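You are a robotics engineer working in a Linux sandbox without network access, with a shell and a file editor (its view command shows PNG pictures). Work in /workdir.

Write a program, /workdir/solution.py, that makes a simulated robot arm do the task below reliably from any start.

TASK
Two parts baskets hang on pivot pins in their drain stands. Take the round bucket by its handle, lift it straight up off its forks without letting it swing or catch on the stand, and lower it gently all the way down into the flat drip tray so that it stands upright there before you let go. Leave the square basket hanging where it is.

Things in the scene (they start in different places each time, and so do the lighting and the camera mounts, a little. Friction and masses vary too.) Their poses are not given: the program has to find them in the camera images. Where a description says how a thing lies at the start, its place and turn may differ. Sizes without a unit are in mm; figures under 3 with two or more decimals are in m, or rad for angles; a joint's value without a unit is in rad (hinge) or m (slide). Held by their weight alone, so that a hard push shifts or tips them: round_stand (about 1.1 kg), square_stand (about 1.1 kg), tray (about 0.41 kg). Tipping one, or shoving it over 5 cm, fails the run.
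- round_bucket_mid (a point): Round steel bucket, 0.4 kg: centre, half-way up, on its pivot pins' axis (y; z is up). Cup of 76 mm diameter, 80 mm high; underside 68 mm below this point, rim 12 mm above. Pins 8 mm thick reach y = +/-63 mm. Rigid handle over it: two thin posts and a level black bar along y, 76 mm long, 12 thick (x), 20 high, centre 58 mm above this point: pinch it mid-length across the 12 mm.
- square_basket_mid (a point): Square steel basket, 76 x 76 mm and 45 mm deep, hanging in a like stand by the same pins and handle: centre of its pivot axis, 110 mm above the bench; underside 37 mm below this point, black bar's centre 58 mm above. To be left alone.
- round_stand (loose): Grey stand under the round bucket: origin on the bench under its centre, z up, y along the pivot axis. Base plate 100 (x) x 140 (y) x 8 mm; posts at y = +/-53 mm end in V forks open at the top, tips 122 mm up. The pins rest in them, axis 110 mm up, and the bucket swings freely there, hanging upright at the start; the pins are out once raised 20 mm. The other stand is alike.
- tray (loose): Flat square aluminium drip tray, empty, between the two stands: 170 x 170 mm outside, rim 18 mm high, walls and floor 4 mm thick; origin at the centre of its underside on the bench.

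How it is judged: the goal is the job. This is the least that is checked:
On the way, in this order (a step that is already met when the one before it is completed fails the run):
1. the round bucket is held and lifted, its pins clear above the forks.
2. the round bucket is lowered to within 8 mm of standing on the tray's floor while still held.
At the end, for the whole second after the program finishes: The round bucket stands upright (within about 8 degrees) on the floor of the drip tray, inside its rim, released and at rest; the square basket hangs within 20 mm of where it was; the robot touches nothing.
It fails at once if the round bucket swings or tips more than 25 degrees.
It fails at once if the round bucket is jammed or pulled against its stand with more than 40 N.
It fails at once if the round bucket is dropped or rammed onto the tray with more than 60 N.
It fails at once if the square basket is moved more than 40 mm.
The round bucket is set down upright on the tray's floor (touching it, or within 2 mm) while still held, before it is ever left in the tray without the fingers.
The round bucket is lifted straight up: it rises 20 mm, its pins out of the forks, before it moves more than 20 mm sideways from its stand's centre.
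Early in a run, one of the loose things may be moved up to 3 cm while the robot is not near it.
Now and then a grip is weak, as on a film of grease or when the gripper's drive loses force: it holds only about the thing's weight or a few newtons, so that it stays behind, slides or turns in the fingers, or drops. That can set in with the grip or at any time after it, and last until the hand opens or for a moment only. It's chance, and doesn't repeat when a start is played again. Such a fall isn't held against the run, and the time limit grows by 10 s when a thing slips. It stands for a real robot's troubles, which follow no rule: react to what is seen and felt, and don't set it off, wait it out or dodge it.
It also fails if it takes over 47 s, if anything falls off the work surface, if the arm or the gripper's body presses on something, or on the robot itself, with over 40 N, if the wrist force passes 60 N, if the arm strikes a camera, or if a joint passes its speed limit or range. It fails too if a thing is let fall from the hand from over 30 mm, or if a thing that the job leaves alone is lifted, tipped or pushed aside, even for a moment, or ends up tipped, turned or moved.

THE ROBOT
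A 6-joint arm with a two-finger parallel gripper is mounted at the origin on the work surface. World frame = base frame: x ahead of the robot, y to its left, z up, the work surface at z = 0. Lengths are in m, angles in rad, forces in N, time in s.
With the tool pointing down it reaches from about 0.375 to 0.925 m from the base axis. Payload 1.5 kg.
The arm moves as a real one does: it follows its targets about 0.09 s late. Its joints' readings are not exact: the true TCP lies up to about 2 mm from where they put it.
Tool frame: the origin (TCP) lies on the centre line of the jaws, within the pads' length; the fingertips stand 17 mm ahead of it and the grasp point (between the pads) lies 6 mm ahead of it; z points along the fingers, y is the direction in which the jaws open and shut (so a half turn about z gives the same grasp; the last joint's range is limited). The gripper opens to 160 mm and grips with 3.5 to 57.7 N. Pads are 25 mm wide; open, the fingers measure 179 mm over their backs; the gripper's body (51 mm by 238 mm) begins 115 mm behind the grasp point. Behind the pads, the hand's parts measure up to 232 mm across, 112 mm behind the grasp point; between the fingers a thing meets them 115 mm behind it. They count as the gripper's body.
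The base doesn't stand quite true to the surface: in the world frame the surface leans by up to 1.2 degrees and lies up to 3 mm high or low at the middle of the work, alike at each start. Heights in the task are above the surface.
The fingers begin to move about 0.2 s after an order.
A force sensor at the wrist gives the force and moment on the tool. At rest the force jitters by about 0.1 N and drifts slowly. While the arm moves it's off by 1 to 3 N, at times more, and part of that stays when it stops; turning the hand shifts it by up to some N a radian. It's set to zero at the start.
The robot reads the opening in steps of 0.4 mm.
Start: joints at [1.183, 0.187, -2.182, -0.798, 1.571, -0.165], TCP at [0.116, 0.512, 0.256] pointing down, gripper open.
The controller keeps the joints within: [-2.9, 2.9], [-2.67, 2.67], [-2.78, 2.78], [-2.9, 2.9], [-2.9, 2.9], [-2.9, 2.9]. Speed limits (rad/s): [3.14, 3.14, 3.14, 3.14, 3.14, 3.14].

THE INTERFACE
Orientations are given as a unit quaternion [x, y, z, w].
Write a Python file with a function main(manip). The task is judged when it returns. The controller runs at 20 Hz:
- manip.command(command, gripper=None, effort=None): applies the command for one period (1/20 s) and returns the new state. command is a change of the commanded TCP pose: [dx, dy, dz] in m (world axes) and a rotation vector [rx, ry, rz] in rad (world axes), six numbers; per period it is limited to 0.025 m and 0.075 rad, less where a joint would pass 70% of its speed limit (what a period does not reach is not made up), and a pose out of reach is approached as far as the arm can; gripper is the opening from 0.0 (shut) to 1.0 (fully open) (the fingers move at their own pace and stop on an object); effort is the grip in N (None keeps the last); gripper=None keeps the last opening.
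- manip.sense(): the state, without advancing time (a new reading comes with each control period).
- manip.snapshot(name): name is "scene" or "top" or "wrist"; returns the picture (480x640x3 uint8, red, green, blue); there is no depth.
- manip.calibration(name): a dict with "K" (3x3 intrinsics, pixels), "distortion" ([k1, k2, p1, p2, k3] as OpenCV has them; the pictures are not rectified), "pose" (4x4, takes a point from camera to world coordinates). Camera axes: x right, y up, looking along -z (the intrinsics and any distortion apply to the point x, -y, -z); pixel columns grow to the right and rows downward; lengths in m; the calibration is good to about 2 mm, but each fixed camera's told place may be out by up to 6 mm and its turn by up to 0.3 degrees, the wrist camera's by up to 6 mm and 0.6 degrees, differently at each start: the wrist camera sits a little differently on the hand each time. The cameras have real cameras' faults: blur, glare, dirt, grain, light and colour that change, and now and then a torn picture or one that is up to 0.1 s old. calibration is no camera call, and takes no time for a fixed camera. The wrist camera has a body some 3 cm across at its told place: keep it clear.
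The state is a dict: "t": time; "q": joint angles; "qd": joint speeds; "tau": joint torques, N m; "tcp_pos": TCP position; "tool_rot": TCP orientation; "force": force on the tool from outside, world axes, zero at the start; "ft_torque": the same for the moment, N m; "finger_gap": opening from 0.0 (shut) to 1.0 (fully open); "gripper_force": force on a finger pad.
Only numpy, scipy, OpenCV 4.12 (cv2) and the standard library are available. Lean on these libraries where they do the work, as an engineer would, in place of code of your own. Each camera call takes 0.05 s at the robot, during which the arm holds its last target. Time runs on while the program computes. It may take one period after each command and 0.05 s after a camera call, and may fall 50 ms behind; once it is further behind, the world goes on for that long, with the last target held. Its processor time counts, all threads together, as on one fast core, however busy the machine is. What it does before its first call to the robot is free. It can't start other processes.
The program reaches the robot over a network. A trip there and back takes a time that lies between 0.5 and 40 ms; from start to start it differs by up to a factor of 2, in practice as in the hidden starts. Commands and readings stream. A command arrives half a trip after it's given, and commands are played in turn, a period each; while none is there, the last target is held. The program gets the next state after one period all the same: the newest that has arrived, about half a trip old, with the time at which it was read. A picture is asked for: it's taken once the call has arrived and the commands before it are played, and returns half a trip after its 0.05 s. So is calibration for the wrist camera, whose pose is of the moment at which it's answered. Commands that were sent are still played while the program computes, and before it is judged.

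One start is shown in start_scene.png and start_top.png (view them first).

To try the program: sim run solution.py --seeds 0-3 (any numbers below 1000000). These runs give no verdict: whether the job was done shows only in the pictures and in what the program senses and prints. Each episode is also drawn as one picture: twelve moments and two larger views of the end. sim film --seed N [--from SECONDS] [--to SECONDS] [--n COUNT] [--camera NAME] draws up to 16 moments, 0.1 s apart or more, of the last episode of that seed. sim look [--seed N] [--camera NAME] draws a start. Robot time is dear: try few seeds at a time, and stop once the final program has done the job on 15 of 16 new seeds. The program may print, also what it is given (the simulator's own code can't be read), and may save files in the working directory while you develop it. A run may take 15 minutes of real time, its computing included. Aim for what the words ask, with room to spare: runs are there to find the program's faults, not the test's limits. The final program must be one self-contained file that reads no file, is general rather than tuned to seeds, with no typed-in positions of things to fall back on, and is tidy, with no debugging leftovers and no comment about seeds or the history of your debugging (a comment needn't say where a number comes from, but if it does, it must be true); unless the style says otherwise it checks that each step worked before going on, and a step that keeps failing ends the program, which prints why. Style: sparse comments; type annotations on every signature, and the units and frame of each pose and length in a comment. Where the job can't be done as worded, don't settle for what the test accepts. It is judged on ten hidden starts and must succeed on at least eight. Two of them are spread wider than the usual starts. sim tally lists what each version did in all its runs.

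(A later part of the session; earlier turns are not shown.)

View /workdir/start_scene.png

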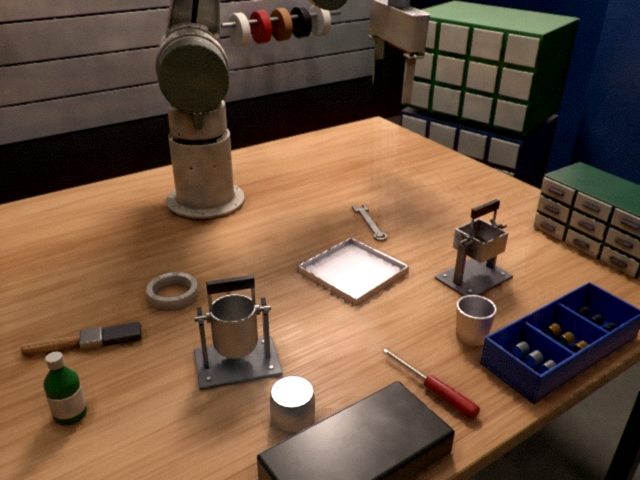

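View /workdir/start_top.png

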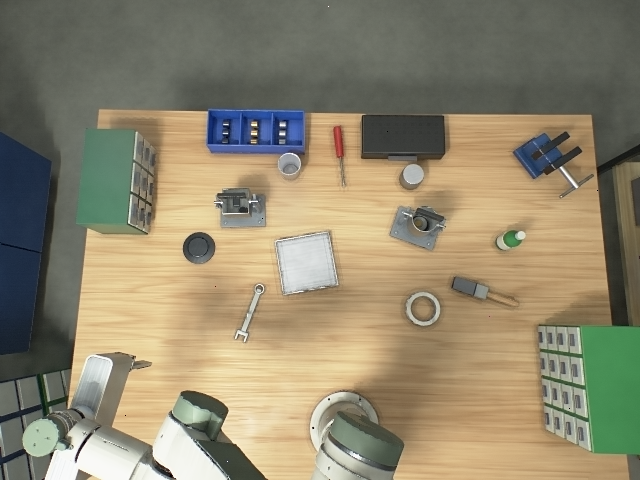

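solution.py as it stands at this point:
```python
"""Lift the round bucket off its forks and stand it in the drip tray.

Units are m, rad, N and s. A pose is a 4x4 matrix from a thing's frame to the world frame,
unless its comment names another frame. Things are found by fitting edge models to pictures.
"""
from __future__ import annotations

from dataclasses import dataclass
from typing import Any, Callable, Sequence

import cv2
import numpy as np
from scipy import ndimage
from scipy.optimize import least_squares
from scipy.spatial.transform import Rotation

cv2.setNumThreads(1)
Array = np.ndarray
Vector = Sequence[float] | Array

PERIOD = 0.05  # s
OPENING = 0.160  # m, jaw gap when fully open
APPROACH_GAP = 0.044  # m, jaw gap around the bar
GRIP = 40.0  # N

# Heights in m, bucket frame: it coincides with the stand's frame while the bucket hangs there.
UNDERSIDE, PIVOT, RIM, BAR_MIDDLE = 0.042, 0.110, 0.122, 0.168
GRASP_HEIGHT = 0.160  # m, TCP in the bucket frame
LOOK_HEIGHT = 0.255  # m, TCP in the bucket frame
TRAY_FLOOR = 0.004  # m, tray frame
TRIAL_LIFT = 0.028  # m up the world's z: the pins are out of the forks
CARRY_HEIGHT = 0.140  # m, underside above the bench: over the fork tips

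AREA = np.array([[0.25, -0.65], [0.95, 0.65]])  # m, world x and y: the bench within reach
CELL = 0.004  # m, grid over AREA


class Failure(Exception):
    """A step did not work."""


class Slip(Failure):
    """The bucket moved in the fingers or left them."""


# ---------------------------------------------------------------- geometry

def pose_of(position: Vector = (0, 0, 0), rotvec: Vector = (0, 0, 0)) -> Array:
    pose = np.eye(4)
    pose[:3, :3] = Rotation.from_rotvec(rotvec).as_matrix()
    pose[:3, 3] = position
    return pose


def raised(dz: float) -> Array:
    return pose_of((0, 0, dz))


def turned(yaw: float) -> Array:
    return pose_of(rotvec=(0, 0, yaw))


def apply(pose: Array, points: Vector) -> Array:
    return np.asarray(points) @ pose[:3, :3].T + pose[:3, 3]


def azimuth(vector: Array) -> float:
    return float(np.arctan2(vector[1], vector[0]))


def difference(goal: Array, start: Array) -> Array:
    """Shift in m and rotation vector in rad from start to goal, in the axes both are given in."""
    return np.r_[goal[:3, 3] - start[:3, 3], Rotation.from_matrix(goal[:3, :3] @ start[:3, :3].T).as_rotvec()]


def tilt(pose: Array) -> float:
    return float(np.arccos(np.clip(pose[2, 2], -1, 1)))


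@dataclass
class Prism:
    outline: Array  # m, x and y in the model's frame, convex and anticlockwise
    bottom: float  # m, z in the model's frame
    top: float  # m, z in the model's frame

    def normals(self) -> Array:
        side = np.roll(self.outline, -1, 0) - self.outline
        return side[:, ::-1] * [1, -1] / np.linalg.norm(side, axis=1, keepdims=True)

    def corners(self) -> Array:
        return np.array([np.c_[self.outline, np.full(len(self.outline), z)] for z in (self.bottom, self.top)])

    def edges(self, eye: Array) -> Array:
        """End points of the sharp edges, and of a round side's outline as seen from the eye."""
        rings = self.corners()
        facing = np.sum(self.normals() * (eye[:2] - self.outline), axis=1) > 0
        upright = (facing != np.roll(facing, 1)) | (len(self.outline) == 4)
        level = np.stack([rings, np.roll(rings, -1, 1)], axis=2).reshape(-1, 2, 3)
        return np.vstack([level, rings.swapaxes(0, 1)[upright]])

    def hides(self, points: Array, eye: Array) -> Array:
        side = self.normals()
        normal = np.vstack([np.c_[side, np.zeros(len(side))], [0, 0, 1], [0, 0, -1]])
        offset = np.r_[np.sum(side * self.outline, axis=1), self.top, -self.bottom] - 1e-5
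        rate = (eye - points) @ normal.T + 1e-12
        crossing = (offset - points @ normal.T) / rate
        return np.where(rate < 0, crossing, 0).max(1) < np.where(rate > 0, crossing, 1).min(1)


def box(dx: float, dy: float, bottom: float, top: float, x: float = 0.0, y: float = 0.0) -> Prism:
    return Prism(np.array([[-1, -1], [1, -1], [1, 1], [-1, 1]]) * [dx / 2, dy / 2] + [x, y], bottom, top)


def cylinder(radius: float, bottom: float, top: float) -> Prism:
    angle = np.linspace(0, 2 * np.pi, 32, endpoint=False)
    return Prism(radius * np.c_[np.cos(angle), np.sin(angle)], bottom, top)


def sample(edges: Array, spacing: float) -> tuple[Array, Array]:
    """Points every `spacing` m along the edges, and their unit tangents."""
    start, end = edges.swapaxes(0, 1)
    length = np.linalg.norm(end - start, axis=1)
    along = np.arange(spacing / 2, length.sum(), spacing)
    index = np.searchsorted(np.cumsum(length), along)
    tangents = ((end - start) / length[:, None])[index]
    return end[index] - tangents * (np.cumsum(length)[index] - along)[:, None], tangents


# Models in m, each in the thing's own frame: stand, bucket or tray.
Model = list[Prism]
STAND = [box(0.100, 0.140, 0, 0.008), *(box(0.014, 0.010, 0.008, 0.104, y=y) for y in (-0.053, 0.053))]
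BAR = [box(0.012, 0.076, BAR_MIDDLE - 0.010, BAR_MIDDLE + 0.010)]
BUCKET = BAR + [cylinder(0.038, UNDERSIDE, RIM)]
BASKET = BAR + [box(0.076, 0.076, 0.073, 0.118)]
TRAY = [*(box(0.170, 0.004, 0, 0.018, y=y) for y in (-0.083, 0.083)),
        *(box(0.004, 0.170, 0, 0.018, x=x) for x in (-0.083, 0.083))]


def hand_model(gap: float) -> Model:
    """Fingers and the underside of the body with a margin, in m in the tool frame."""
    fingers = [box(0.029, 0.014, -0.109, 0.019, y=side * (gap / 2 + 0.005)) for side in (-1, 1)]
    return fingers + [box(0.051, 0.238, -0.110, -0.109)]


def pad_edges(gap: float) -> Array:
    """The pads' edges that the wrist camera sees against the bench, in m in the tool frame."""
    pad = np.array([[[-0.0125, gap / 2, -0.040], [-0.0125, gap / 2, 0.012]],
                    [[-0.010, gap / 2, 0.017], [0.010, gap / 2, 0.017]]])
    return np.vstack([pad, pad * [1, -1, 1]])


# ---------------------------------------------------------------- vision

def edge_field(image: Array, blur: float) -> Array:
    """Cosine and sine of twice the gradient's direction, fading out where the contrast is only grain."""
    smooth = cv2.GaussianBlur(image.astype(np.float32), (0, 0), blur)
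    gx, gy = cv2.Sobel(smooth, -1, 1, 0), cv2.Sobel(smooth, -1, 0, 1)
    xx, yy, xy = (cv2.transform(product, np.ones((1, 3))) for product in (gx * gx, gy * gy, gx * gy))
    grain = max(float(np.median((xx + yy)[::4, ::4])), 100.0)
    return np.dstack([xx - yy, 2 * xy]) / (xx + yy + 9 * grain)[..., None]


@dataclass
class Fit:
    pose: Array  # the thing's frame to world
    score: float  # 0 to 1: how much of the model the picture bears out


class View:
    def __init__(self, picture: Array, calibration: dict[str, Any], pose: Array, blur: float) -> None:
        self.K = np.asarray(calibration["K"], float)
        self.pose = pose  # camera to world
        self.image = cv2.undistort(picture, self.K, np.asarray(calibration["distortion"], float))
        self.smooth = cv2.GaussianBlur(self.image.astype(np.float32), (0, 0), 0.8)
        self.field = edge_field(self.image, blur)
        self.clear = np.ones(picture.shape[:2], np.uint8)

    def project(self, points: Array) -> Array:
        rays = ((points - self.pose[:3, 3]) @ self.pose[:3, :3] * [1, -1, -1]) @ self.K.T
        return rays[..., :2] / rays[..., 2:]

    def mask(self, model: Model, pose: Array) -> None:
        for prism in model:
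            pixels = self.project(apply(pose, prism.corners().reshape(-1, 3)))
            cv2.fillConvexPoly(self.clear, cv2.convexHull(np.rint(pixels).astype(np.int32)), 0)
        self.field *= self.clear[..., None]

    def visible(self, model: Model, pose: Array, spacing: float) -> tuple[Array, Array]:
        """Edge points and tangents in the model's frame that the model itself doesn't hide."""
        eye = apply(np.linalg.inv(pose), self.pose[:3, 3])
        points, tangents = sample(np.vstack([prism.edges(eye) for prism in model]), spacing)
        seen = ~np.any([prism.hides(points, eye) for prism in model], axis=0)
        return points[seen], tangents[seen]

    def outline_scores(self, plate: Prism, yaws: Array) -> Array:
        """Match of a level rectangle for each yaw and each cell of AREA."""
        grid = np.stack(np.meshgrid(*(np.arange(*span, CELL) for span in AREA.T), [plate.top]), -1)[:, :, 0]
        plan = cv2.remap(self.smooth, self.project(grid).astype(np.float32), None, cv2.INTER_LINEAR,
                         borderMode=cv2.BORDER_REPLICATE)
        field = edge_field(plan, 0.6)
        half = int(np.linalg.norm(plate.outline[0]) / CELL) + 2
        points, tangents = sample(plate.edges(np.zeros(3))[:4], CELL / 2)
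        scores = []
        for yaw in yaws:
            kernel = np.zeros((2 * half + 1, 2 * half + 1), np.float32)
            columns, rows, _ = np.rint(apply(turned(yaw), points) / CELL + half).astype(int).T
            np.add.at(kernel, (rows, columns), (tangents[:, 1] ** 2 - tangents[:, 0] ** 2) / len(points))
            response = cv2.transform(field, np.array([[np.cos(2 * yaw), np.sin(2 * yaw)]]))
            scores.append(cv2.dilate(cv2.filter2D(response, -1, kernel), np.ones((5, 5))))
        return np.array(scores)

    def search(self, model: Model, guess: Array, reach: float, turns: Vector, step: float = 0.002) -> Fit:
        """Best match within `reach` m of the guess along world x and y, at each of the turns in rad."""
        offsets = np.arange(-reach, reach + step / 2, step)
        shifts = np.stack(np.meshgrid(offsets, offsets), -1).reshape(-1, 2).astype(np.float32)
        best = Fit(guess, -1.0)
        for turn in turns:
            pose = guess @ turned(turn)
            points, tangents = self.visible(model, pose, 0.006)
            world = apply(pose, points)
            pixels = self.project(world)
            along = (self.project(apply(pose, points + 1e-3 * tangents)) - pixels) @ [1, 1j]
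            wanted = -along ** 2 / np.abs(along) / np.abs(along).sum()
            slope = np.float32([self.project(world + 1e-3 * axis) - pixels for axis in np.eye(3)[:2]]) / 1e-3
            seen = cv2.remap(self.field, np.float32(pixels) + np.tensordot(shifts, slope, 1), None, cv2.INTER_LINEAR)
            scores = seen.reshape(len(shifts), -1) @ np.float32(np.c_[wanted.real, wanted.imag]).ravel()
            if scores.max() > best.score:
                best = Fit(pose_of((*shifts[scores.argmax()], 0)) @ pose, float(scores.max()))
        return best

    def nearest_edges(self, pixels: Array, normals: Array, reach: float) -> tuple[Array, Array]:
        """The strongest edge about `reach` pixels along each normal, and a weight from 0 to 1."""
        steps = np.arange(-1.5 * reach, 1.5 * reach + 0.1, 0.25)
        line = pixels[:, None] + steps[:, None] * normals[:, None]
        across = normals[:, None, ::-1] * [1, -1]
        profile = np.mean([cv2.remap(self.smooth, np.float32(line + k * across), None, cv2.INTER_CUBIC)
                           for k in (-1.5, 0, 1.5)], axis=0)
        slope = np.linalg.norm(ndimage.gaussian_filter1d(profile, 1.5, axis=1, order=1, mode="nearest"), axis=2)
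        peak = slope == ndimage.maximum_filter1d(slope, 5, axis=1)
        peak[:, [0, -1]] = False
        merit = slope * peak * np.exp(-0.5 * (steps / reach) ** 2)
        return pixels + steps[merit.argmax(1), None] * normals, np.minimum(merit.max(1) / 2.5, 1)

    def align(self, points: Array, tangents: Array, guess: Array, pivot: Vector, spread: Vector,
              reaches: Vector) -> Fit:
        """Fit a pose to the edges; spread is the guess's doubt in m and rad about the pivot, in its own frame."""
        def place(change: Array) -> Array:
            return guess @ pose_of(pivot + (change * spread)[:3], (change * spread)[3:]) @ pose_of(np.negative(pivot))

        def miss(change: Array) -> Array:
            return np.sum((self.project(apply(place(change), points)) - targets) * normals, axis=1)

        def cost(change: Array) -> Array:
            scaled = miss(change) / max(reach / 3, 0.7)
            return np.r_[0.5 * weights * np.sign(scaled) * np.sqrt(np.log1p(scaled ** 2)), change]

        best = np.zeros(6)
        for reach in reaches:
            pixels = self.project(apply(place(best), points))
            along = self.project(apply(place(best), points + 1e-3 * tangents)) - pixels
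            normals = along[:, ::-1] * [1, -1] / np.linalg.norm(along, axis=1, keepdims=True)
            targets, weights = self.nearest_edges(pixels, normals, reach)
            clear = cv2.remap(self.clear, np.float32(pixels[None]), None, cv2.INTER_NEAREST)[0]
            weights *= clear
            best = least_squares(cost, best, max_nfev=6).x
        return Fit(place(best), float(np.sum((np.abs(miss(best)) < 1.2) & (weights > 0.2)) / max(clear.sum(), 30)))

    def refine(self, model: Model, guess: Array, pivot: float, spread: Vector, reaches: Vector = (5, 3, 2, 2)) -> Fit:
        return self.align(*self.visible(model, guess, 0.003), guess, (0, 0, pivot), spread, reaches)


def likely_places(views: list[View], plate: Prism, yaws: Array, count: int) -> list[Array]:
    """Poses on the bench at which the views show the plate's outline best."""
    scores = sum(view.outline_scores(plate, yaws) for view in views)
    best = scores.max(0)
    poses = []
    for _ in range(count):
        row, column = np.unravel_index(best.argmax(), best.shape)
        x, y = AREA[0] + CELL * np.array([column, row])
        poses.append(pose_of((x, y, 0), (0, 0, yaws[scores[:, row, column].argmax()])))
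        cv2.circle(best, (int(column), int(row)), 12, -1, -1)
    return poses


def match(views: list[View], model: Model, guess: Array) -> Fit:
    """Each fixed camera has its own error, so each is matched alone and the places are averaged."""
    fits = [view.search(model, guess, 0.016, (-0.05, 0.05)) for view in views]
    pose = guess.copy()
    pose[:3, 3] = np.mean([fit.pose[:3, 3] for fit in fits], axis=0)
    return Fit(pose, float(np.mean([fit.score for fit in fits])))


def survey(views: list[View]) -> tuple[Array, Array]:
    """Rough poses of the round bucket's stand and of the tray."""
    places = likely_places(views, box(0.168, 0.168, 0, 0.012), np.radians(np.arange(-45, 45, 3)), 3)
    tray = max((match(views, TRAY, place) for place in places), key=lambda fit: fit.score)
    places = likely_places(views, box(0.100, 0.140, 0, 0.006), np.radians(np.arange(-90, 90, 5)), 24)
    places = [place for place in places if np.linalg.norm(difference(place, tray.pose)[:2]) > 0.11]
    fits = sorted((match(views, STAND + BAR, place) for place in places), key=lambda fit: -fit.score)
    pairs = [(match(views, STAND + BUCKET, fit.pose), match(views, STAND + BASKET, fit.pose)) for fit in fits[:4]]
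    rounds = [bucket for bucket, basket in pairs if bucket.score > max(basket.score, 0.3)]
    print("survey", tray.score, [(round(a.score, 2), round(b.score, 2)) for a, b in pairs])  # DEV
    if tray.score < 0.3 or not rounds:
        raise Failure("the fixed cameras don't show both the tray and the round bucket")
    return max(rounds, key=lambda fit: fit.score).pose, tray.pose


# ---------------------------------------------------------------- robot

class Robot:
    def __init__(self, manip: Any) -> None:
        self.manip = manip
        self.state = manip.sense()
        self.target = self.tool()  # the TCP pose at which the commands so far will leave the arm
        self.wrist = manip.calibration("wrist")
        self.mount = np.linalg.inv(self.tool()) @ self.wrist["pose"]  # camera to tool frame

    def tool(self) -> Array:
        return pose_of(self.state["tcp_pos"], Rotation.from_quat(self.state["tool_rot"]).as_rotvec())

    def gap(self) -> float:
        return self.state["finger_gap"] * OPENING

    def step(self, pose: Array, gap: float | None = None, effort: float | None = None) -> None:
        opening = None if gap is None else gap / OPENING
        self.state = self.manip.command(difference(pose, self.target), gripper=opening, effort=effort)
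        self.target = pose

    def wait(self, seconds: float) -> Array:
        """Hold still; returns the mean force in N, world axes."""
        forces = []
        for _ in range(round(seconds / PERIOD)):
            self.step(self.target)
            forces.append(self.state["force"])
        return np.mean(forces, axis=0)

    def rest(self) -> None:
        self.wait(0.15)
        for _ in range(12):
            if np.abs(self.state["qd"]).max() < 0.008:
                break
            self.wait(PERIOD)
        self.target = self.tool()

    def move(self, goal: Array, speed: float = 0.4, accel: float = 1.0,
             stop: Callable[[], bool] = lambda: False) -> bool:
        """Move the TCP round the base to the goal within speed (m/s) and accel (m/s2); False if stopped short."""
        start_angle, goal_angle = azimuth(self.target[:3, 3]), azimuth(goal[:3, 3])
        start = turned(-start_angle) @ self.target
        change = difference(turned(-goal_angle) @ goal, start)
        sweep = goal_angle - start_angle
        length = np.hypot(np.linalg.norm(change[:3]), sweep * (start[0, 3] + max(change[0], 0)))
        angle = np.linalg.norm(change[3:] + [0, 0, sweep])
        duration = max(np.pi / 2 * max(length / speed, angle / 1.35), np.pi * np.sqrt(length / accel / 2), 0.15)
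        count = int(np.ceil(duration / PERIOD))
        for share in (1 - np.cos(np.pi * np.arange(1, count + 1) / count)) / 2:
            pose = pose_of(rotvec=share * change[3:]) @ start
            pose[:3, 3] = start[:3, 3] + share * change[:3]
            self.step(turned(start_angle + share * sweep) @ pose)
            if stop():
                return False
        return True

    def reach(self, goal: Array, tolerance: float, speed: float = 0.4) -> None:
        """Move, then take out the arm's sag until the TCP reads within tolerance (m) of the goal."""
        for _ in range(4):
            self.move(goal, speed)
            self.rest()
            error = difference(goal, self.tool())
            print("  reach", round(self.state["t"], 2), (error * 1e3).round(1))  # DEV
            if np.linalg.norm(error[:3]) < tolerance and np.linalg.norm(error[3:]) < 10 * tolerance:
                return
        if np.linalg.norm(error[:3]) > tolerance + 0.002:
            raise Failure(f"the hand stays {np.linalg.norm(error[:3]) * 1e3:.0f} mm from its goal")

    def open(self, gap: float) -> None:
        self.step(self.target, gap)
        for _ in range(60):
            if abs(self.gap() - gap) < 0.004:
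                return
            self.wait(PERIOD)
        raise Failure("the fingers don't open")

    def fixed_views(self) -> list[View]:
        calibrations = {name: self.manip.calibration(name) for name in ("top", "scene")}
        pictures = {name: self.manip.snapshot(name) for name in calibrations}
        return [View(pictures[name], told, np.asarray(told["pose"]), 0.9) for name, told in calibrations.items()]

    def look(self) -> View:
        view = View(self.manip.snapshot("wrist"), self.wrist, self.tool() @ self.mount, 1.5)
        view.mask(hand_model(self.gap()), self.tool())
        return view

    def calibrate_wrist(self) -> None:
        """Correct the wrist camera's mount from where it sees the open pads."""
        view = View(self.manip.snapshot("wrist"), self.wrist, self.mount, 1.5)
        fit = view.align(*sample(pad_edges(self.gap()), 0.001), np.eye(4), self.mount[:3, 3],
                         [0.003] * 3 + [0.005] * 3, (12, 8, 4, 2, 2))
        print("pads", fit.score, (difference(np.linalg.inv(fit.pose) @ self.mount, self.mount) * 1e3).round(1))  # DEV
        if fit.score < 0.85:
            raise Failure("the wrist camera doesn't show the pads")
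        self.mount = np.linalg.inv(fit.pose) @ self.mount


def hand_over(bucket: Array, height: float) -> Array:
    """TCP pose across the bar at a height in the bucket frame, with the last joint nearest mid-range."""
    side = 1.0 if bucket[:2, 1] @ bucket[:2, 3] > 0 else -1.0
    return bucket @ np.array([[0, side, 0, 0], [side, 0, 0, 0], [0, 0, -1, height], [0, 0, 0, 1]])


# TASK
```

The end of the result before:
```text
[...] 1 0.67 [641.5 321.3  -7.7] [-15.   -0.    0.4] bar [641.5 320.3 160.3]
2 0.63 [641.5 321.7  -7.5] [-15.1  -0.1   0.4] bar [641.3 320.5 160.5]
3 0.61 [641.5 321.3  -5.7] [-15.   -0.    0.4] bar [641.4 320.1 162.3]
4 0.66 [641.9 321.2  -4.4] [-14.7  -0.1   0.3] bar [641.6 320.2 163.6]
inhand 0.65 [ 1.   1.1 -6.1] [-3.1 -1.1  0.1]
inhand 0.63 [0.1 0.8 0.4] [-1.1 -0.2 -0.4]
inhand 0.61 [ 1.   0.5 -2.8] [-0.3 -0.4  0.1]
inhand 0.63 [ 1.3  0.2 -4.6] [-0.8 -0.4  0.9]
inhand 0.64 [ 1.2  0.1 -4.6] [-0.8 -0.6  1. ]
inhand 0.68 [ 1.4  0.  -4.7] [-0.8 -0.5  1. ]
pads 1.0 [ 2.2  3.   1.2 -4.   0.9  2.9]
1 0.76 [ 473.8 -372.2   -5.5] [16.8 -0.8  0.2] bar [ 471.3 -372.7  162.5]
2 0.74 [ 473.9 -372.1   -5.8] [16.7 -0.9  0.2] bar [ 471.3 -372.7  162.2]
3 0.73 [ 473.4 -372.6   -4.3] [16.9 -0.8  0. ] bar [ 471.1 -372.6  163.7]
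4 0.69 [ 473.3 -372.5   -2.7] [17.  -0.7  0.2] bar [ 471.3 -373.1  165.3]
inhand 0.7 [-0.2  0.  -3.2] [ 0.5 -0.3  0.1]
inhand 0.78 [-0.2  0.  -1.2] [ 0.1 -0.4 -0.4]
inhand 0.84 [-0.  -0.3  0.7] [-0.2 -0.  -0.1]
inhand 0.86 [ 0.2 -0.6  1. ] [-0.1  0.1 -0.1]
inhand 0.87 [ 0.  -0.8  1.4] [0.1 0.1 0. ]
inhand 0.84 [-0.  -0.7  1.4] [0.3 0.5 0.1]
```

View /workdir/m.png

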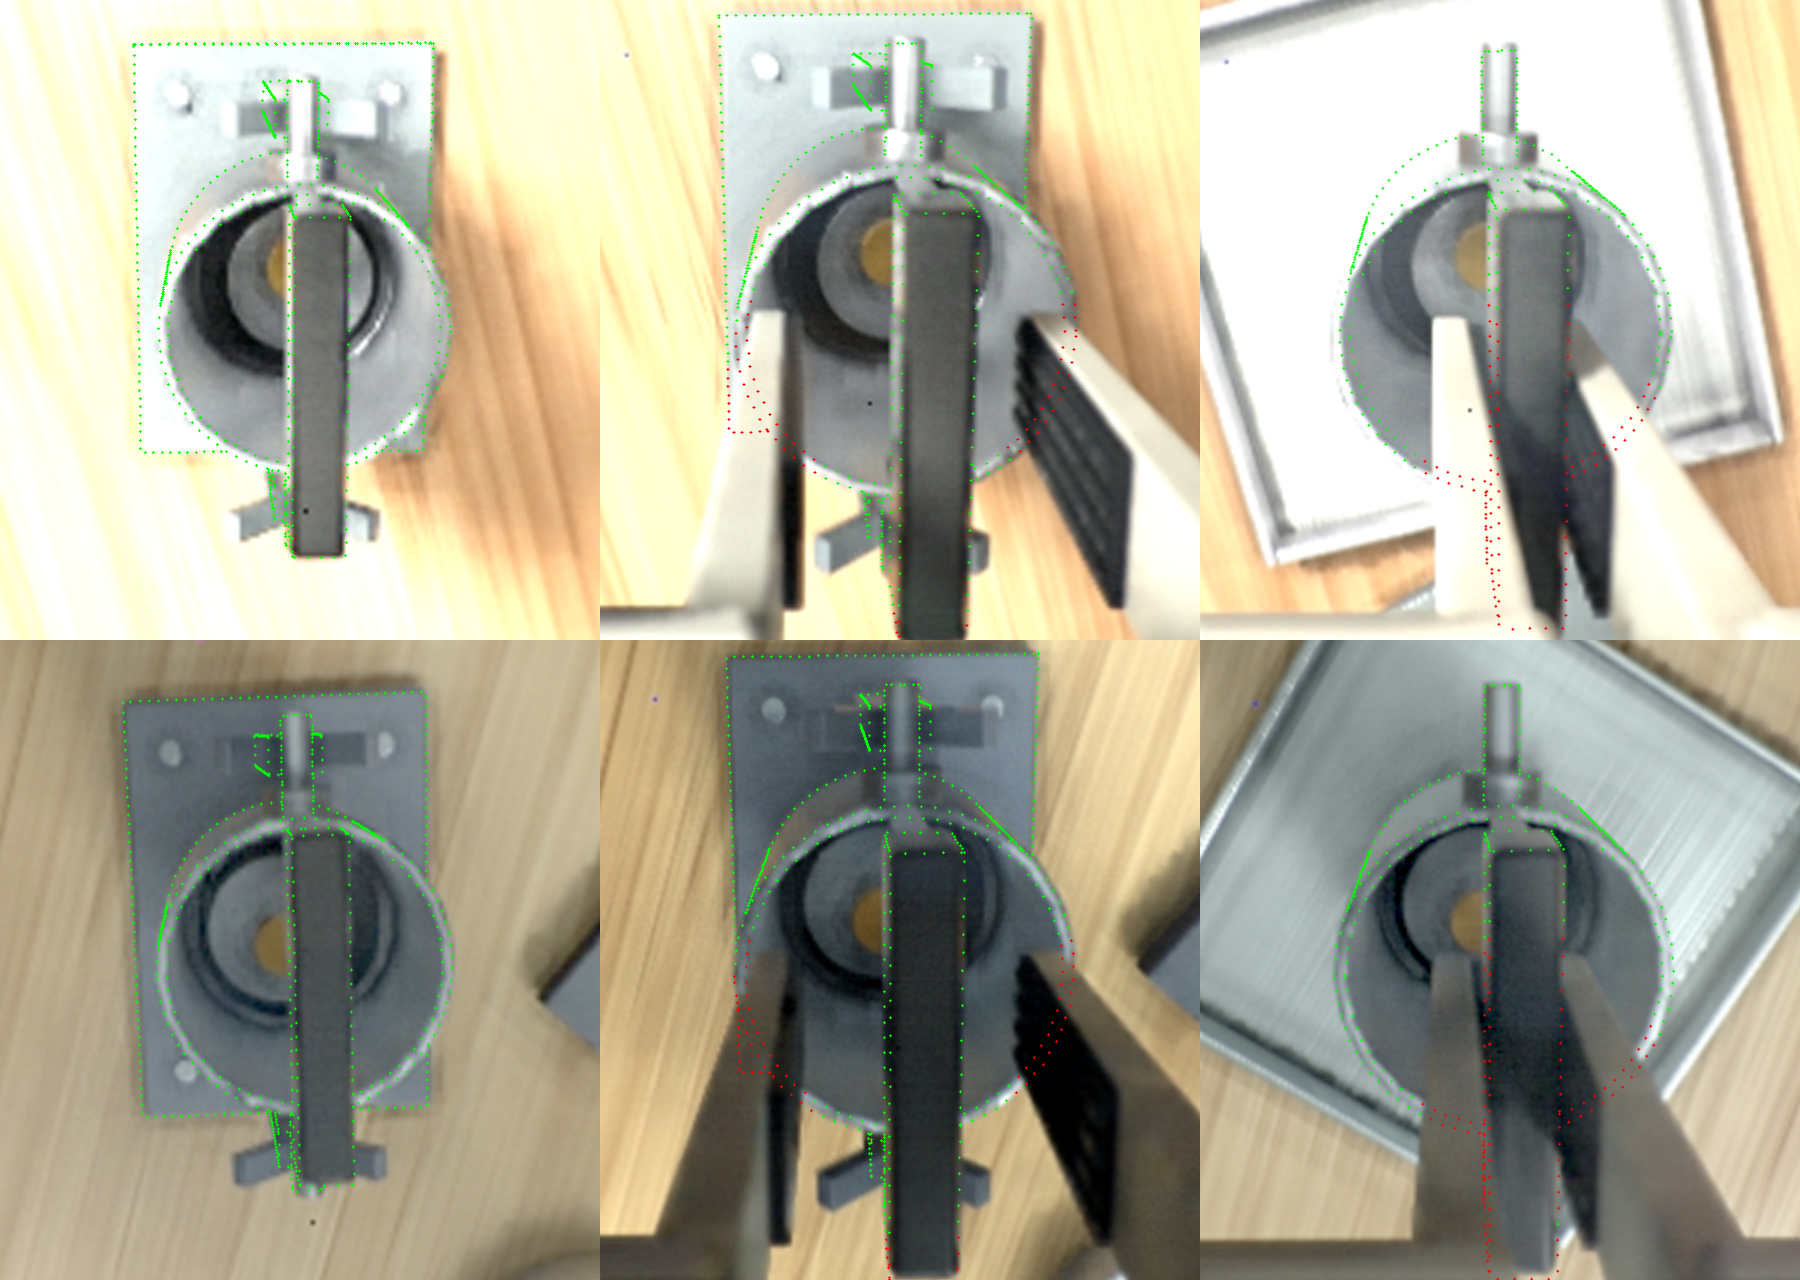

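```bash
cd /workdir; python3 - <<'E'
s=open('solution.py').read()
def rep(a,b):
    global s
    assert s.count(a)==1,a
    s=s.replace(a,b)
rep('''BUCKET = BAR + [cylinder(0.038, UNDERSIDE, RIM)]
BASKET = BAR + [box(0.076, 0.076, 0.073, 0.118)]
''','''BUCKET = BAR + [cylinder(0.038, UNDERSIDE, RIM)]
BASKET = BAR + [box(0.076, 0.076, 0.073, 0.118)]
# Only the wrist camera makes out the rim's inner edge and the pins.
CLOSE_BUCKET = BUCKET + [cylinder(0.0355, RIM - 0.001, RIM), box(0.008, 0.126, PIVOT, PIVOT + 1e-4)]
''')
rep('''turns: Vector, step: float = 0.002) -> Fit:
        """Best match within `reach` m of the guess along world x and y, at each of the turns in rad."""
        offsets = np.arange(-reach, reach + step / 2, step)''','''step: float = 0.002) -> Fit:
        """Best match within `reach` m of any of the guessed poses, along world x and y."""
        offsets = np.arange(-reach, reach + step / 2, step)''')
rep("def search(self, model: Model, guess: Array,","def search(self, model: Model, guesses: list[Array],")
rep('''        best = Fit(guess, -1.0)
        for turn in turns:
            pose = guess @ turned(turn)
''','''        best = Fit(guesses[0], -1.0)
        for pose in guesses:
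''')
rep("view.search(model, guess, 0.016, (-0.05, 0.05))","view.search(model, turns_of(guess, 3, 3), 0.016)")
rep('''def apply(''','''def turns_of(pose: Array, most: float, step: float) -> list[Array]:
    """The pose turned about its own z by up to `most` degrees either way."""
    return [pose @ turned(yaw) for yaw in np.radians(np.arange(-most, most + step / 2, step))]


def moved(pose: Array, pivot: Vector, change: Vector) -> Array:
    """The pose shifted (m) and turned (rotation vector, rad) about a pivot (m), all in its own frame."""
    return pose @ pose_of(np.add(pivot, change[:3]), change[3:]) @ pose_of(np.negative(pivot))


def apply(''')
rep('''            return guess @ pose_of(pivot + (change * spread)[:3], (change * spread)[3:]) @ pose_of(np.negative(pivot))
''','''            return moved(guess, pivot, change * spread)
''')
a=s.index('def survey'); b=s.index('# ---------------------------------------------------------------- robot')
s=s[:a]+'''def survey(views: list[View]) -> tuple[list[Array], Array]:
    """Rough poses of the stands, the likelier one to hold the round bucket first, and of the tray."""
    places = likely_places(views, box(0.168, 0.168, 0, 0.012), np.radians(np.arange(-45, 45, 3)), 3)
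    tray = max((match(views, TRAY, place) for place in places), key=lambda fit: fit.score)
    places = likely_places(views, box(0.100, 0.140, 0, 0.006), np.radians(np.arange(-90, 90, 5)), 24)
    fits = [match(views, STAND + BAR, place) for place in places if apart(place, tray.pose) > 0.11]
    stands = []
    for _ in range(2):
        pose = max(fits, key=lambda fit: fit.score).pose
        fits = [fit for fit in fits if apart(fit.pose, pose) > 0.12]
        bucket, basket = (match(views, STAND + load, pose).score for load in (BUCKET, BASKET))
        print("survey", round(tray.score, 2), tray.pose[:2, 3], pose[:2, 3], round(bucket, 2), round(basket, 2))  # DEV
        if max(bucket, basket) > 0.3:
            stands.append(Fit(pose, bucket - basket))
    if tray.score < 0.3 or max((stand.score for stand in stands), default=-1) < -0.02:
        raise Failure("the fixed cameras don't show both the tray and the round bucket")
    return [stand.pose for stand in sorted(stands, key=lambda fit: -fit.score)], tray.pose


'''+s[b:]
rep('''def tilt(pose: Array) -> float:
    return float(np.arccos(np.clip(pose[2, 2], -1, 1)))
''','''def apart(a: Array, b: Array) -> float:
    """Level distance in m between two poses."""
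    return float(np.linalg.norm(a[:2, 3] - b[:2, 3]))


def lean(a: Array, b: Array) -> float:
    """Angle in rad between two poses' z axes."""
    return float(np.arccos(np.clip(a[:3, 2] @ b[:3, 2], -1, 1)))
''')
a=s.index('    def rest(self)'); b=s.index('    def move(self')
s=s[:a]+'''    def rest(self) -> None:
        """Wait until the arm has caught up with its target and stands still."""
        self.wait(0.2)
        for _ in range(6):
            before = self.tool()
            self.wait(0.1)
            if np.linalg.norm(difference(self.tool(), before)[:3]) < 0.0004:
                return

'''+s[b:]
a=s.index('    def reach(self'); b=s.index('    def open(self')
s=s[:a]+'''    def reach(self, goal: Array, speed: float, tolerance: float) -> None:
        """Move the empty hand, then take out the arm's sag if the TCP reads over `tolerance` m from the goal."""
        for _ in range(3):
            free = self.state["force"]
            if not self.move(goal, speed, stop=lambda: np.linalg.norm(self.state["force"] - free) > BUMP):
                self.move(raised(0.02) @ self.tool(), 0.1)
                raise Failure("the hand has met something")
            self.wait(0.2)
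            self.rest()
            self.target = self.tool()
            error = np.linalg.norm(difference(goal, self.target)[:3])
            print("  reach", round(self.state["t"], 2), (difference(goal, self.target) * 1e3).round(1))  # DEV
            if error < tolerance:
                return
        if error > tolerance + 0.002:
            raise Failure(f"the hand stays {error * 1e3:.0f} mm from its goal")

'''+s[b:]
rep('''    def fixed_views''','''    def close(self) -> None:
        """Shut the fingers lightly so that the bar centres itself, then squeeze."""
        self.step(self.target, 0.0, 10.0)
        for _ in range(30):
            before = self.gap()
            self.wait(0.1)
            if self.gap() < APPROACH_GAP - 0.005 and before - self.gap() < 0.0005:
                break
        self.step(self.target, 0.0, GRIP)
        self.wait(0.2)

    def fixed_views''')
rep('''GRIP = 40.0  # N
''','''GRIP = 40.0  # N
BUMP = 12.0  # N, change of wrist force that ends a move
ATTEMPTS = 4
''')
rep("CARRY_HEIGHT = 0.140  # m, underside above the bench: over the fork tips","CARRY_HEIGHT = 0.148  # m, underside in the stand's frame: over the fork tips")
rep("LOOK_HEIGHT = 0.255","LOOK_HEIGHT = 0.265")
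rep("from typing import Any, Callable, Sequence","from typing import Any, Callable, Sequence, TypeVar")
rep("Vector = Sequence[float] | Array\n","Vector = Sequence[float] | Array\nResult = TypeVar(\"Result\")\n")
s=s[:s.index('def hand_over')]+'''# ---------------------------------------------------------------- task

def retry(action: Callable[[], Result]) -> Result:
    for _ in range(2):
        try:
            return action()
        except Failure as trouble:
            print(f"trying again: {trouble}")
    return action()


def hand_over(bucket: Array, height: float, hint: Array) -> Array:
    """TCP pose across the bar at a height (m, bucket frame), its x axis along the bar on the side of hint (world)."""
    side = 1.0 if bucket[:3, 1] @ hint > 0 else -1.0
    return bucket @ np.array([[0, side, 0, 0], [side, 0, 0, 0], [0, 0, -1, height], [0, 0, 0, 1]])


def bar_of(bucket: Array) -> Array:
    """Middle of the bar in m, in the frame that the bucket's pose is given in."""
    return apply(bucket, (0, 0, BAR_MIDDLE))


class Job:
    def __init__(self, robot: Robot, stands: list[Array], tray: Array) -> None:
        self.robot = robot
        self.stands = stands
        self.stand = stands[0]
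        self.tray = tray
        self.bucket = stands[0]  # where the bucket last was at rest
        self.held = np.eye(4)  # bucket to tool frame

    def over(self, bucket: Array, height: float) -> Array:
        """Of the two grasps, keep the hand's present one unless it takes the last joint near its limit."""
        outward = turned(azimuth(bucket[:3, 3]))[:3, 0]
        pose = hand_over(bucket, height, self.robot.target[:3, 0])
        return pose if pose[:3, 0] @ outward > -0.3 else hand_over(bucket, height, outward)

    def upright(self, bucket: Array, underside: Array) -> Array:
        """The bucket's pose, level as it hung, with its underside at a point (m, world)."""
        pose = self.stand @ turned(azimuth(self.stand[:3, :3].T @ bucket[:3, 0]))
        pose[:3, 3] = underside - UNDERSIDE * pose[:3, 2]
        return pose

    def observe(self, model: Model, guesses: list[Array], reach: float, name: str) -> Array:
        """Pose from the wrist camera: the median of pictures taken until two in a row agree."""
        poses: list[Array] = []
        for _ in range(7):
            view = self.robot.look()
            found = view.search(model, guesses, reach)
            fit = view.refine(model, found.pose, PIVOT, [0.004, 0.004, 0.008, 0.015, 0.015, 0.05])
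            show(name + f" {found.score:.2f}", fit)  # DEV
            if fit.score < 0.45:
                continue
            poses.append(fit.pose)
            if len(poses) > 1 and np.all(np.abs(bar_of(poses[-1]) - bar_of(poses[-2])) < [0.001, 0.001, 0.003]):
                break
        if len(poses) < 2:
            raise Failure(f"the wrist camera doesn't show the {name}")
        changes = [difference(np.linalg.inv(poses[0]) @ pose, np.eye(4)) for pose in poses]
        return moved(poses[0], (0, 0, 0), np.median(changes, axis=0))

    def find_hanging(self) -> None:
        for stand in self.stands:
            self.robot.reach(self.over(stand, LOOK_HEIGHT), 0.4, 0.02)
            for turn, reach in ((12, 0.05), (28, 0.07)):
                view = self.robot.look()
                bucket, basket = (view.search(STAND + load, turns_of(stand, turn, 4), reach)
                                  for load in (BUCKET, BASKET))
                print("hanging", round(bucket.score, 2), round(basket.score, 2))  # DEV
                if bucket.score > max(basket.score, 0.3):
                    self.stand = self.bucket = self.observe(STAND + CLOSE_BUCKET, [bucket.pose], 0.006, "bucket")
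                    return
        raise Failure("neither stand shows the round bucket")

    def find_below(self) -> None:
        """Find the bucket after the hand has let go of it or lost it: in its forks or standing."""
        view = self.robot.look()
        below = np.r_[self.robot.target[:2, 3], self.tray[2, 3] + TRAY_FLOOR]
        standing = self.upright(self.robot.target @ self.held, below)
        fits = [view.search(CLOSE_BUCKET, turns_of(standing, 6, 6), 0.02)]
        if apart(standing, self.stand) < 0.08:
            fits.append(view.search(CLOSE_BUCKET, turns_of(self.stand, 8, 4), 0.02))
        if max(fit.score for fit in fits) < 0.4:
            fits.append(view.search(CLOSE_BUCKET, turns_of(standing, 90, 6), 0.1, 0.003))
        print("below", [round(fit.score, 2) for fit in fits])  # DEV
        best = max(fits, key=lambda fit: fit.score)
        self.bucket = self.observe(CLOSE_BUCKET, turns_of(best.pose, 4, 4), 0.012, "bucket upright")

    def hanging(self) -> bool:
        return bool(np.all(np.abs(bar_of(self.bucket) - bar_of(self.stand)) < [0.03, 0.03, 0.015]))

    def in_tray(self) -> bool:
        underside = apply(np.linalg.inv(self.tray) @ self.bucket, (0, 0, UNDERSIDE))
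        return bool(np.all(np.abs(underside) < [0.04, 0.04, 0.02])) and lean(self.bucket, self.stand) < 0.1

    def grasp(self) -> None:
        robot = self.robot
        model = STAND + CLOSE_BUCKET if self.hanging() else CLOSE_BUCKET
        robot.step(robot.target, APPROACH_GAP)
        robot.move(self.over(self.bucket, BAR_MIDDLE + 0.06), 0.2)
        robot.open(APPROACH_GAP)
        robot.reach(self.over(self.bucket, GRASP_HEIGHT), 0.12, 0.004)
        self.bucket = self.observe(model, [self.bucket], 0.006, "bucket between the fingers")
        goal = self.over(self.bucket, GRASP_HEIGHT)
        if np.any(np.abs(difference(np.linalg.inv(goal) @ robot.tool(), np.eye(4))[:3]) > [0.0015, 0.0007, 0.004]):
            robot.reach(goal, 0.05, 0.0012)
        robot.close()
        print("closed", robot.state["t"], round(robot.gap() * 1e3, 1), robot.state["force"], (difference(np.linalg.inv(goal) @ robot.tool(), np.eye(4)) * 1e3).round(1))  # DEV
        self.held = np.linalg.inv(robot.tool()) @ self.bucket
        if abs(robot.gap() - 0.012) > 0.004:
            raise Slip(f"the fingers shut to {robot.gap() * 1e3:.0f} mm, not on the bar")

    def empty(self) -> bool:
        return self.robot.gap() < 0.006

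    def carried(self) -> Array:
        return self.robot.target @ self.held

    def hold_unchanged(self) -> bool:
        """Look at the bucket in the fingers; if two pictures show that it has slid or turned, note how it hangs."""
        fits = []
        for _ in range(2):
            if self.empty():
                raise Slip("the bucket has left the fingers")
            view = self.robot.look()
            expected = self.robot.tool() @ self.held
            guesses = [moved(expected, (0, 0, BAR_MIDDLE), (0, 0, slide, turn, 0, 0))
                       for slide in np.arange(-0.036, 0.013, 0.004) for turn in (-0.16, -0.08, 0, 0.08, 0.16)]
            found = view.search(CLOSE_BUCKET, guesses, 0)
            fit = view.refine(CLOSE_BUCKET, found.pose, BAR_MIDDLE, [0.0005, 0.002, 0.004, 0.04, 0.005, 0.005], (3, 2, 2))
            slide = np.linalg.norm(bar_of(fit.pose) - bar_of(expected))
            print("  hold", round(self.robot.state["t"], 2), round(found.score, 2), round(fit.score, 2), (bar_of(fit.pose) - bar_of(expected)) * 1e3, round(np.degrees(lean(fit.pose, expected)), 1), self.robot.state["force"], self.robot.state["gripper_force"])  # DEV
            if fit.score > 0.45 and slide < 0.008 and lean(fit.pose, expected) < 0.07:
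                return True
            fits.append(fit)
        best = max(fits, key=lambda fit: fit.score)
        if best.score > 0.45:
            self.held = np.linalg.inv(self.robot.tool()) @ best.pose
        return False

    def shift(self, goal: Array, speed: float, accel: float = 0.7) -> bool:
        """Carry the bucket to a pose; False if it met something or moved in the fingers."""
        robot = self.robot
        load = robot.state["force"]
        arrived = robot.move(goal @ np.linalg.inv(self.held), speed, accel,
                             lambda: self.empty() or np.linalg.norm(robot.state["force"] - load) > BUMP)
        robot.rest()
        return self.hold_unchanged() and arrived

    def lower(self, place: Array) -> None:
        """Bring the bucket down at a pose until the wrist feels that its weight is borne."""
        robot = self.robot
        for clearance, speed in ((0.045, 0.2), (0.012, 0.06)):
            if difference(self.carried(), place)[2] > clearance:
                self.shift(raised(clearance) @ place, speed)
        load = robot.wait(0.1)[2]
        while difference(self.carried(), place)[2] > -0.02:
            robot.step(raised(-0.0005) @ robot.target)
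            if self.empty():
                raise Slip("the bucket has left the fingers")
            if robot.state["force"][2] - load > 2.5 and robot.wait(0.15)[2] - load > 6.0:
                print("contact", robot.state["t"], difference(robot.tool() @ self.held, place)[:3] * 1e3, robot.state["force"][2] - load)  # DEV
                return
        raise Slip("the wrist doesn't feel the bucket come to rest")

    def lift(self) -> None:
        """Straight up, at first just out of the forks; a grip that gives is put back and made anew."""
        start = self.bucket
        stages = [(TRIAL_LIFT, 0.06, 0.4)]
        if not self.in_tray():
            stages.append((self.stand[2, 3] + CARRY_HEIGHT - UNDERSIDE - start[2, 3], 0.2, 0.7))
        for height, speed, accel in stages:
            if not self.shift(raised(height) @ start, speed, accel) or self.robot.state["gripper_force"] < GRIP / 2:
                if difference(self.carried(), start)[2] > 0.005:
                    self.lower(start)
                raise Slip("the grip gave way during the lift")

    def find_tray(self) -> None:
        view = self.robot.look()
        view.mask(BUCKET, self.robot.tool() @ self.held)
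        found = view.search(TRAY, turns_of(self.tray, 15, 3), 0.05)
        fit = view.refine(TRAY, found.pose, 0, [0.004, 0.004, 0.008, 0.01, 0.01, 0.05])
        show(f"tray {found.score:.2f}", fit)  # DEV
        if fit.score < 0.45:
            raise Failure("the wrist camera doesn't show the tray")
        self.tray = fit.pose

    def carry(self) -> None:
        """Level over to the tray's centre."""
        underside = apply(self.carried(), (0, 0, UNDERSIDE))
        for _ in range(3):
            goal = self.upright(self.carried(), np.r_[self.tray[:2, 3], underside[2]])
            if self.shift(goal, 0.35, 1.0) or apart(self.carried(), goal) < 0.02:
                return
            self.shift(self.upright(self.carried(), np.r_[self.carried()[:2, 3], underside[2] + 0.01]), 0.1)
        raise Failure("something is in the way to the tray")

    def transfer(self) -> None:
        self.grasp()
        self.lift()
        self.carry()
        retry(self.find_tray)
        if apart(self.carried(), self.tray) > 0.02:
            self.carry()
        self.lower(self.upright(self.carried(), apply(self.tray, (0, 0, TRAY_FLOOR))))

    def withdraw(self) -> None:
        robot = self.robot
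        robot.open(APPROACH_GAP)
        robot.reach(raised(max(self.stand[2, 3] + LOOK_HEIGHT - 0.02 - robot.target[2, 3], 0)) @ robot.target, 0.2, 0.02)

    def run(self) -> None:
        retry(self.find_hanging)
        for _ in range(ATTEMPTS):
            try:
                self.transfer()
                set_down = True
            except Slip as slip:
                print(f"{self.robot.state['t']:.1f} s: {slip}")
                set_down = False
            self.withdraw()
            retry(self.find_below)
            if set_down and self.in_tray():
                return
        raise Failure(f"the bucket wasn't set down in the tray in {ATTEMPTS} attempts")


def main(manip: Any) -> None:
    robot = Robot(manip)
    try:
        retry(robot.calibrate_wrist)
        stands, tray = retry(lambda: survey(robot.fixed_views()))
        robot.target = robot.tool()
        Job(robot, stands, tray).run()
        print("done: the round bucket stands in the tray")
    except Failure as failure:
        print(f"stopped: {failure}")
'''
open('solution.py','w').write(s)
E
cat >> rec.py <<'E'
def show(name, fit):
    print(' ',name, round(fit.score,2), (fit.pose[:3,3]*1e3).round(1), Rotation.from_matrix(fit.pose[:3,:3]).as_euler('zyx',degrees=True).round(1), 'bar', (apply(fit.pose,(0,0,BAR_MIDDLE))*1e3).round(1))
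E
cat solution.py rec.py > dev.py; time sim run dev.py --seeds 2-5
```

```text
seed 2: ran (30.0 s, 1.07 s of it while the program computed)
  peaks (forces smoothed over 0.04 s; joint_speed as a share of its limit): {'wrist_N': 7.01, 'joint_speed': 0.25}
  printed:
    pads 0.9930555555555556 [ 4.1 -1.4 -0.6  2.4  0.8 -3.1]
    survey 0.62 [ 0.484 -0.085] [ 0.515 -0.342] 0.47 0.51
    survey 0.62 [ 0.484 -0.085] [0.667 0.246] 0.43 0.32
      reach 4.21 [ -2.   -5.8  -7.  -19.3  -1.1  -0.5]
    hanging 0.45 0.41
      bucket 0.46 0.61 [663.7 243.3  -3.2] [10.4 -0.6  0.6] bar [662.  241.5 164.8]
      bucket 0.46 0.64 [663.9 243.3  -2.5] [10.3 -0.7  0.5] bar [662.  242.  165.5]
      reach 6.73 [-0.6  0.5 -0.6  0.   1.5  0.9]
      bucket between the fingers 0.42 0.61 [663.  242.7  -0.4] [11.1 -0.5  0.3] bar [661.4 241.8 167.6]
      bucket between the fingers 0.42 0.64 [663.  242.4  -0.3] [11.2 -0.5  0.2] bar [661.4 241.7 167.7]
      reach 7.5 [ 0.5 -0.5 -0.2  0.  -0.3 -0.8]
    closed 8.3 11.8 [ 0.077 -0.02   0.49 ] [ 0.6 -0.1 -0.2 -0.1 -0.  -0.6]
      hold 9.35 0.29 0.55 [ -0.094   0.087 -22.352] 0.3 [ 0.045  0.029 -0.491] 15.279923379421234
      hold 9.35 0.29 0.58 [ -0.132   0.226 -22.185] 0.2 [ 0.045  0.029 -0.491] 15.279923379421234
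    12.3 s: the wrist doesn't feel the bucket come to rest
      reach 13.88 [ 0.3  0.4  1.   0.4 -1.8  0.4]
    below [0.37, 0.42]
      bucket upright 0.43 0.67 [668.3 236.6  -8.6] [10.7 -1.9 -1.2] bar [662.7 240.2 159.3]
      bucket upright 0.42 0.65 [668.1 235.4  -7.6] [10.9 -1.9 -1.7] bar [662.5 240.4 160.2]
      reach 15.92 [-0.6 -0.2 -0.8 -0.5  2.2 -0.2]
      bucket between the fingers 0.31 0.62 [663.9 242.7  -2.8] [11.2 -0.8  0.4] bar [661.4 241.5 165.2]
      bucket between the fingers 0.30 0.61 [663.8 242.7  -2. ] [11.2 -0.9  0.3] bar [661.2 241.7 166. ]
      reach 16.83 [ 0.   0.6 -0.   0.3 -0.7  0.8]
    closed 17.6333 11.1 [ 0.823 -0.033 -1.218] [-0.1 -0.1  0.1  0.5 -0.2  0.5]
      hold 18.78 0.3 0.75 [-0.593  0.344  2.793] 0.0 [-0.025 -0.056 -5.242] 39.99834166956134
      hold 19.95 0.33 0.75 [-0.674  0.364  3.276] 0.2 [ 0.375 -0.094 -4.829] 39.99933117069304
      hold 22.27 0.36 0.77 [-0.616  0.341  2.819] 0.3 [-0.005 -0.16  -5.071] 39.99870296102017
      tray 0.53 0.75 [496.2 -70.9  -5.1] [-12.1   1.    0.5] bar [499.2 -72.5 162.8]
      hold 23.84 0.3 0.69 [-0.715  0.251  3.996] 0.1 [-0.112 -0.27  -4.893] 39.99893649481237
      hold 25.16 0.28 0.66 [-0.326  0.087  1.476] 0.5 [-0.079 -0.148 -5.03 ] 39.99821792647708
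    contact 26.5667 [ 1.663 -0.181  1.967] 7.382500393337461
      reach 28.52 [ 0.6 -0.7  0.7 -0.5 -1.1 -0.8]
    below [0.51]
      bucket upright 0.52 0.72 [502.2 -71.7 -49.2] [11.4 -1.7  0.4] bar [497.2 -73.  118.7]
      bucket upright 0.52 0.69 [501.9 -71.4 -48.9] [11.5 -1.6  0.6] bar [497.1 -73.1 119. ]
    done: the round bucket stands in the tray
    saved data/run_21625_7801.pkl t 28.5167
seed 3: ran (21.82 s, 0.94 s of it while the program computed)
  peaks (forces smoothed over 0.04 s; joint_speed as a share of its limit): {'wrist_N': 5.22, 'joint_speed': 0.22}
  printed:
    pads 0.9930555555555556 [-0.4 -0.9  2.9 -3.2  0.8  3. ]
    survey 0.67 [0.514 0.035] [0.526 0.258] 0.47 0.52
    survey 0.67 [0.514 0.035] [ 0.541 -0.299] 0.52 0.43
      reach 5.89 [-2.3 -5.8 -7.4 18.5 -4.8 -0.5]
    hanging 0.42 0.34
      bucket 0.47 0.67 [ 542.8 -293.4   -6. ] [-3.1 -1.  -0. ] bar [ 540.  -293.4  161.9]
      bucket 0.48 0.67 [ 542.9 -293.4   -5.5] [-3.1 -0.9  0.1] bar [ 540.1 -293.6  162.5]
      reach 8.42 [-0.1  0.4 -0.3  0.6  0.6  0.3]
      bucket between the fingers 0.37 0.72 [ 541.9 -294.2   -1.1] [-3.2 -0.8  0.7] bar [ 539.5 -296.2  166.8]
      bucket between the fingers 0.38 0.71 [ 542.1 -294.2   -0.8] [-3.3 -0.8  0.8] bar [ 539.6 -296.5  167.1]
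      reach 9.24 [-0.1 -0.1 -0.3  0.1  0.  -0.1]
    closed 10.0417 11.4 [-0.261 -0.354 -0.255] [-0.2  0.3  0.2 -0.8 -0.6  0.1]
      hold 11.19 0.35 0.85 [-0.012  0.902 -3.856] 0.1 [-0.347  0.026 -3.799] 40.00146925449371
      hold 12.36 0.38 0.81 [ 0.102  0.806 -3.429] 0.2 [ 0.068 -0.567 -3.242] 40.00048577785492
      hold 14.43 0.41 0.86 [ 0.197  0.45  -3.186] 0.2 [-0.076 -0.581 -3.674] 40.001476407051086
      tray 0.55 0.59 [528.6  34.1  -0.7] [ 8.   0.6 -0.3] bar [530.2  35.1 167.2]
      hold 15.88 0.35 0.77 [ 0.189  0.665 -3.883] 0.2 [-0.069 -0.412 -3.571] 40.00113844871521
      hold 17.2 0.32 0.74 [ 0.19  0.86 -4.11] 0.1 [-0.229 -0.083 -3.6  ] 40.00178039073944
    contact 18.4083 [ 1.503 -0.01   3.604] 7.099567552239364
      reach 20.31 [ 0.7 -0.2  1.  -0.7 -1.8  0.2]
    below [0.52]
      bucket upright 0.51 0.66 [528.3  42.2 -52.5] [-3.6 -0.3  1.2] bar [527.3  38.6 115.5]
      bucket upright 0.50 0.61 [529.2  44.8 -54. ] [-3.4 -0.7  2.1] bar [527.2  38.5 113.9]
    done: the round bucket stands in the tray
    saved data/run_21591_7804.pkl t 20.3083
seed 4: ran (21.62 s, 1.13 s of it while the program computed)
  peaks (forces smoothed over 0.04 s; joint_speed as a share of its limit): {'wrist_N': 7.43, 'joint_speed': 0.31}
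  printed:
    pads 0.9861111111111112 [-1.4 -1.  -3.8 -3.7 -0.9  5.5]
    survey 0.66 [ 0.57  -0.092] [ 0.556 -0.278] 0.49 0.54
    survey 0.66 [ 0.57  -0.092] [0.527 0.331] 0.44 0.33
      reach 3.42 [ -2.   -5.5  -7.1 -19.   -2.7   0. ]
    hanging 0.47 0.38
      bucket 0.49 0.71 [536.2 329.2  -7.1] [16.6 -0.4  0.2] bar [535.1 328.7 160.9]
      bucket 0.49 0.72 [536.1 329.3  -6.9] [16.2 -0.4  0.2] bar [535.1 328.8 161.1]
      reach 5.92 [-0.5 -0.2 -0.6 -0.5  1.6  0. ]
      bucket between the fingers 0.42 0.61 [535.7 328.9  -4.6] [16.6 -0.4  0. ] bar [534.5 328.8 163.4]
      bucket between the fingers 0.42 0.63 [535.7 328.9  -4.6] [16.5 -0.4  0. ] bar [534.5 328.9 163.4]
      reach 6.7 [ 0.1  0.1 -0.2  0.  -0.   0.1]
    closed 7.5 11.1 [ 1.814  0.479 -0.966] [-0.  -0.1  0.1  0.1 -0.2  0.3]
      hold 8.65 0.33 0.74 [-0.512  0.926  2.012] 0.5 [ 0.116 -0.175 -5.799] 39.99994082312696
      hold 10.01 0.35 0.76 [-0.733  1.102  2.711] 0.2 [ 0.377 -0.325 -5.161] 39.99989760683093
      hold 12.47 0.39 0.78 [-0.513  0.81   0.954] 0.2 [ 0.08  -0.275 -5.368] 39.99982503373758
      tray 0.56 0.93 [597.  -96.6  -0.2] [-13.    0.8   0.4] bar [599.4 -97.7 167.8]
      hold 13.61 0.39 0.77 [-0.544  0.856  0.841] 0.3 [ 0.043 -0.138 -5.47 ] 40.00001257456461
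      hold 14.82 0.41 0.79 [-0.721  0.953  1.898] 0.2 [-0.075 -0.297 -5.754] 39.999523045130445
      hold 16.09 0.41 0.79 [-0.683  0.803  2.162] 0.2 [-0.193 -0.238 -5.707] 39.999847414919714
    contact 18.1167 [ 2.036 -0.71  -3.266] 8.942826290003408
      reach 20.12 [ 0.5 -0.2  0.9 -0.1 -1.7 -0.2]
    below [0.61]
      bucket upright 0.62 0.68 [603.2 -98.3 -49.2] [16.4 -1.4  0.1] bar [599.2 -98.5 118.8]
      bucket upright 0.62 0.66 [603.3 -99.  -48.2] [16.3 -1.5 -0.3] bar [599.  -98.  119.7]
    done: the round bucket stands in the tray
    saved data/run_21590_7802.pkl t 20.1167
seed 5: ran (23.37 s, 1.04 s of it while the program computed)
  peaks (forces smoothed over 0.04 s; joint_speed as a share of its limit): {'wrist_N': 6.45, 'joint_speed': 0.27}
  printed:
    pads 1.0 [-3.9 -1.7 -1.7  2.  -2.8 -1.9]
    survey 0.69 [0.496 0.012] [ 0.589 -0.309] 0.55 0.48
    survey 0.69 [0.496 0.012] [0.532 0.243] 0.46 0.51
      reach 6.23 [ -2.3  -5.9  -7.4 -17.    9.5  -0.6]
    hanging 0.56 0.43
      bucket 0.55 0.64 [ 593.1 -308.2   -6.8] [-20.   -0.4   0.6] bar [ 591.9 -310.1  161.1]
      bucket 0.55 0.64 [ 593.1 -308.2   -7.1] [-20.   -0.4   0.6] bar [ 591.9 -310.   160.9]
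      reach 8.76 [-0.2  0.5 -0.2  0.8  0.6  0.4]
      bucket between the fingers 0.40 0.67 [ 593.2 -308.2   -4.6] [-19.4  -0.4   0.4] bar [ 592.  -309.4  163.4]
      bucket between the fingers 0.41 0.66 [ 593.2 -308.2   -4.7] [-19.4  -0.4   0.4] bar [ 592.  -309.4  163.3]
    closed 9.6917 11.1 [-0.497 -0.     0.416] [-1.1  0.2  2.1  1.3  3.   9.6]
      hold 10.84 0.35 0.66 [ 0.932  0.179 -3.002] 0.8 [-0.054 -0.096 -4.808] 39.99792088754475
      hold 12.16 0.38 0.78 [0.515 1.138 4.855] 0.5 [ 0.066 -0.371 -4.346] 39.998350641690195
      hold 14.28 0.39 0.77 [0.266 0.681 4.619] 0.2 [ 0.164 -0.505 -4.859] 39.99821024481207
      tray 0.57 0.75 [476.   29.3  -3.3] [-17.1   0.    0.6] bar [476.1  27.4 164.7]
      hold 15.32 0.38 0.79 [0.255 0.647 4.648] 0.2 [ 0.049  0.2   -4.588] 39.99807760119438
      hold 16.74 0.37 0.73 [-0.075 -0.225  4.841] 1.1 [ 0.082 -0.112 -4.534] 39.998365505598485
      hold 18.06 0.38 0.69 [-0.068 -0.199  4.526] 1.1 [-0.023 -0.13  -4.608] 39.997854474931955
    contact 19.925 [ 1.463 -0.058 -2.188] 7.930971035020356
      reach 21.88 [ 0.7 -0.2  0.7 -0.7 -1.9  0. ]
    below [0.58]
      bucket upright 0.58 0.73 [475.8  21.3 -53.1] [-20.    0.1  -1.8] bar [476.   26.6 114.8]
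      bucket upright 0.58 0.74 [475.9  21.  -54.1] [-20.   -0.   -1.9] bar [475.9  26.4 113.8]
    done: the round bucket stands in the tray
    saved data/run_21592_7806.pkl t 21.875
seed 2 drawn, picture: /workdir/pics/film_18_2.png
seed 3 drawn, picture: /workdir/pics/film_18_3.png
seed 4 drawn, picture: /workdir/pics/film_18_4.png
seed 5 drawn, picture: /workdir/pics/film_18_5.png
4 run

real	1m31.800s
user	0m0.058s
sys	0m0.011s
```

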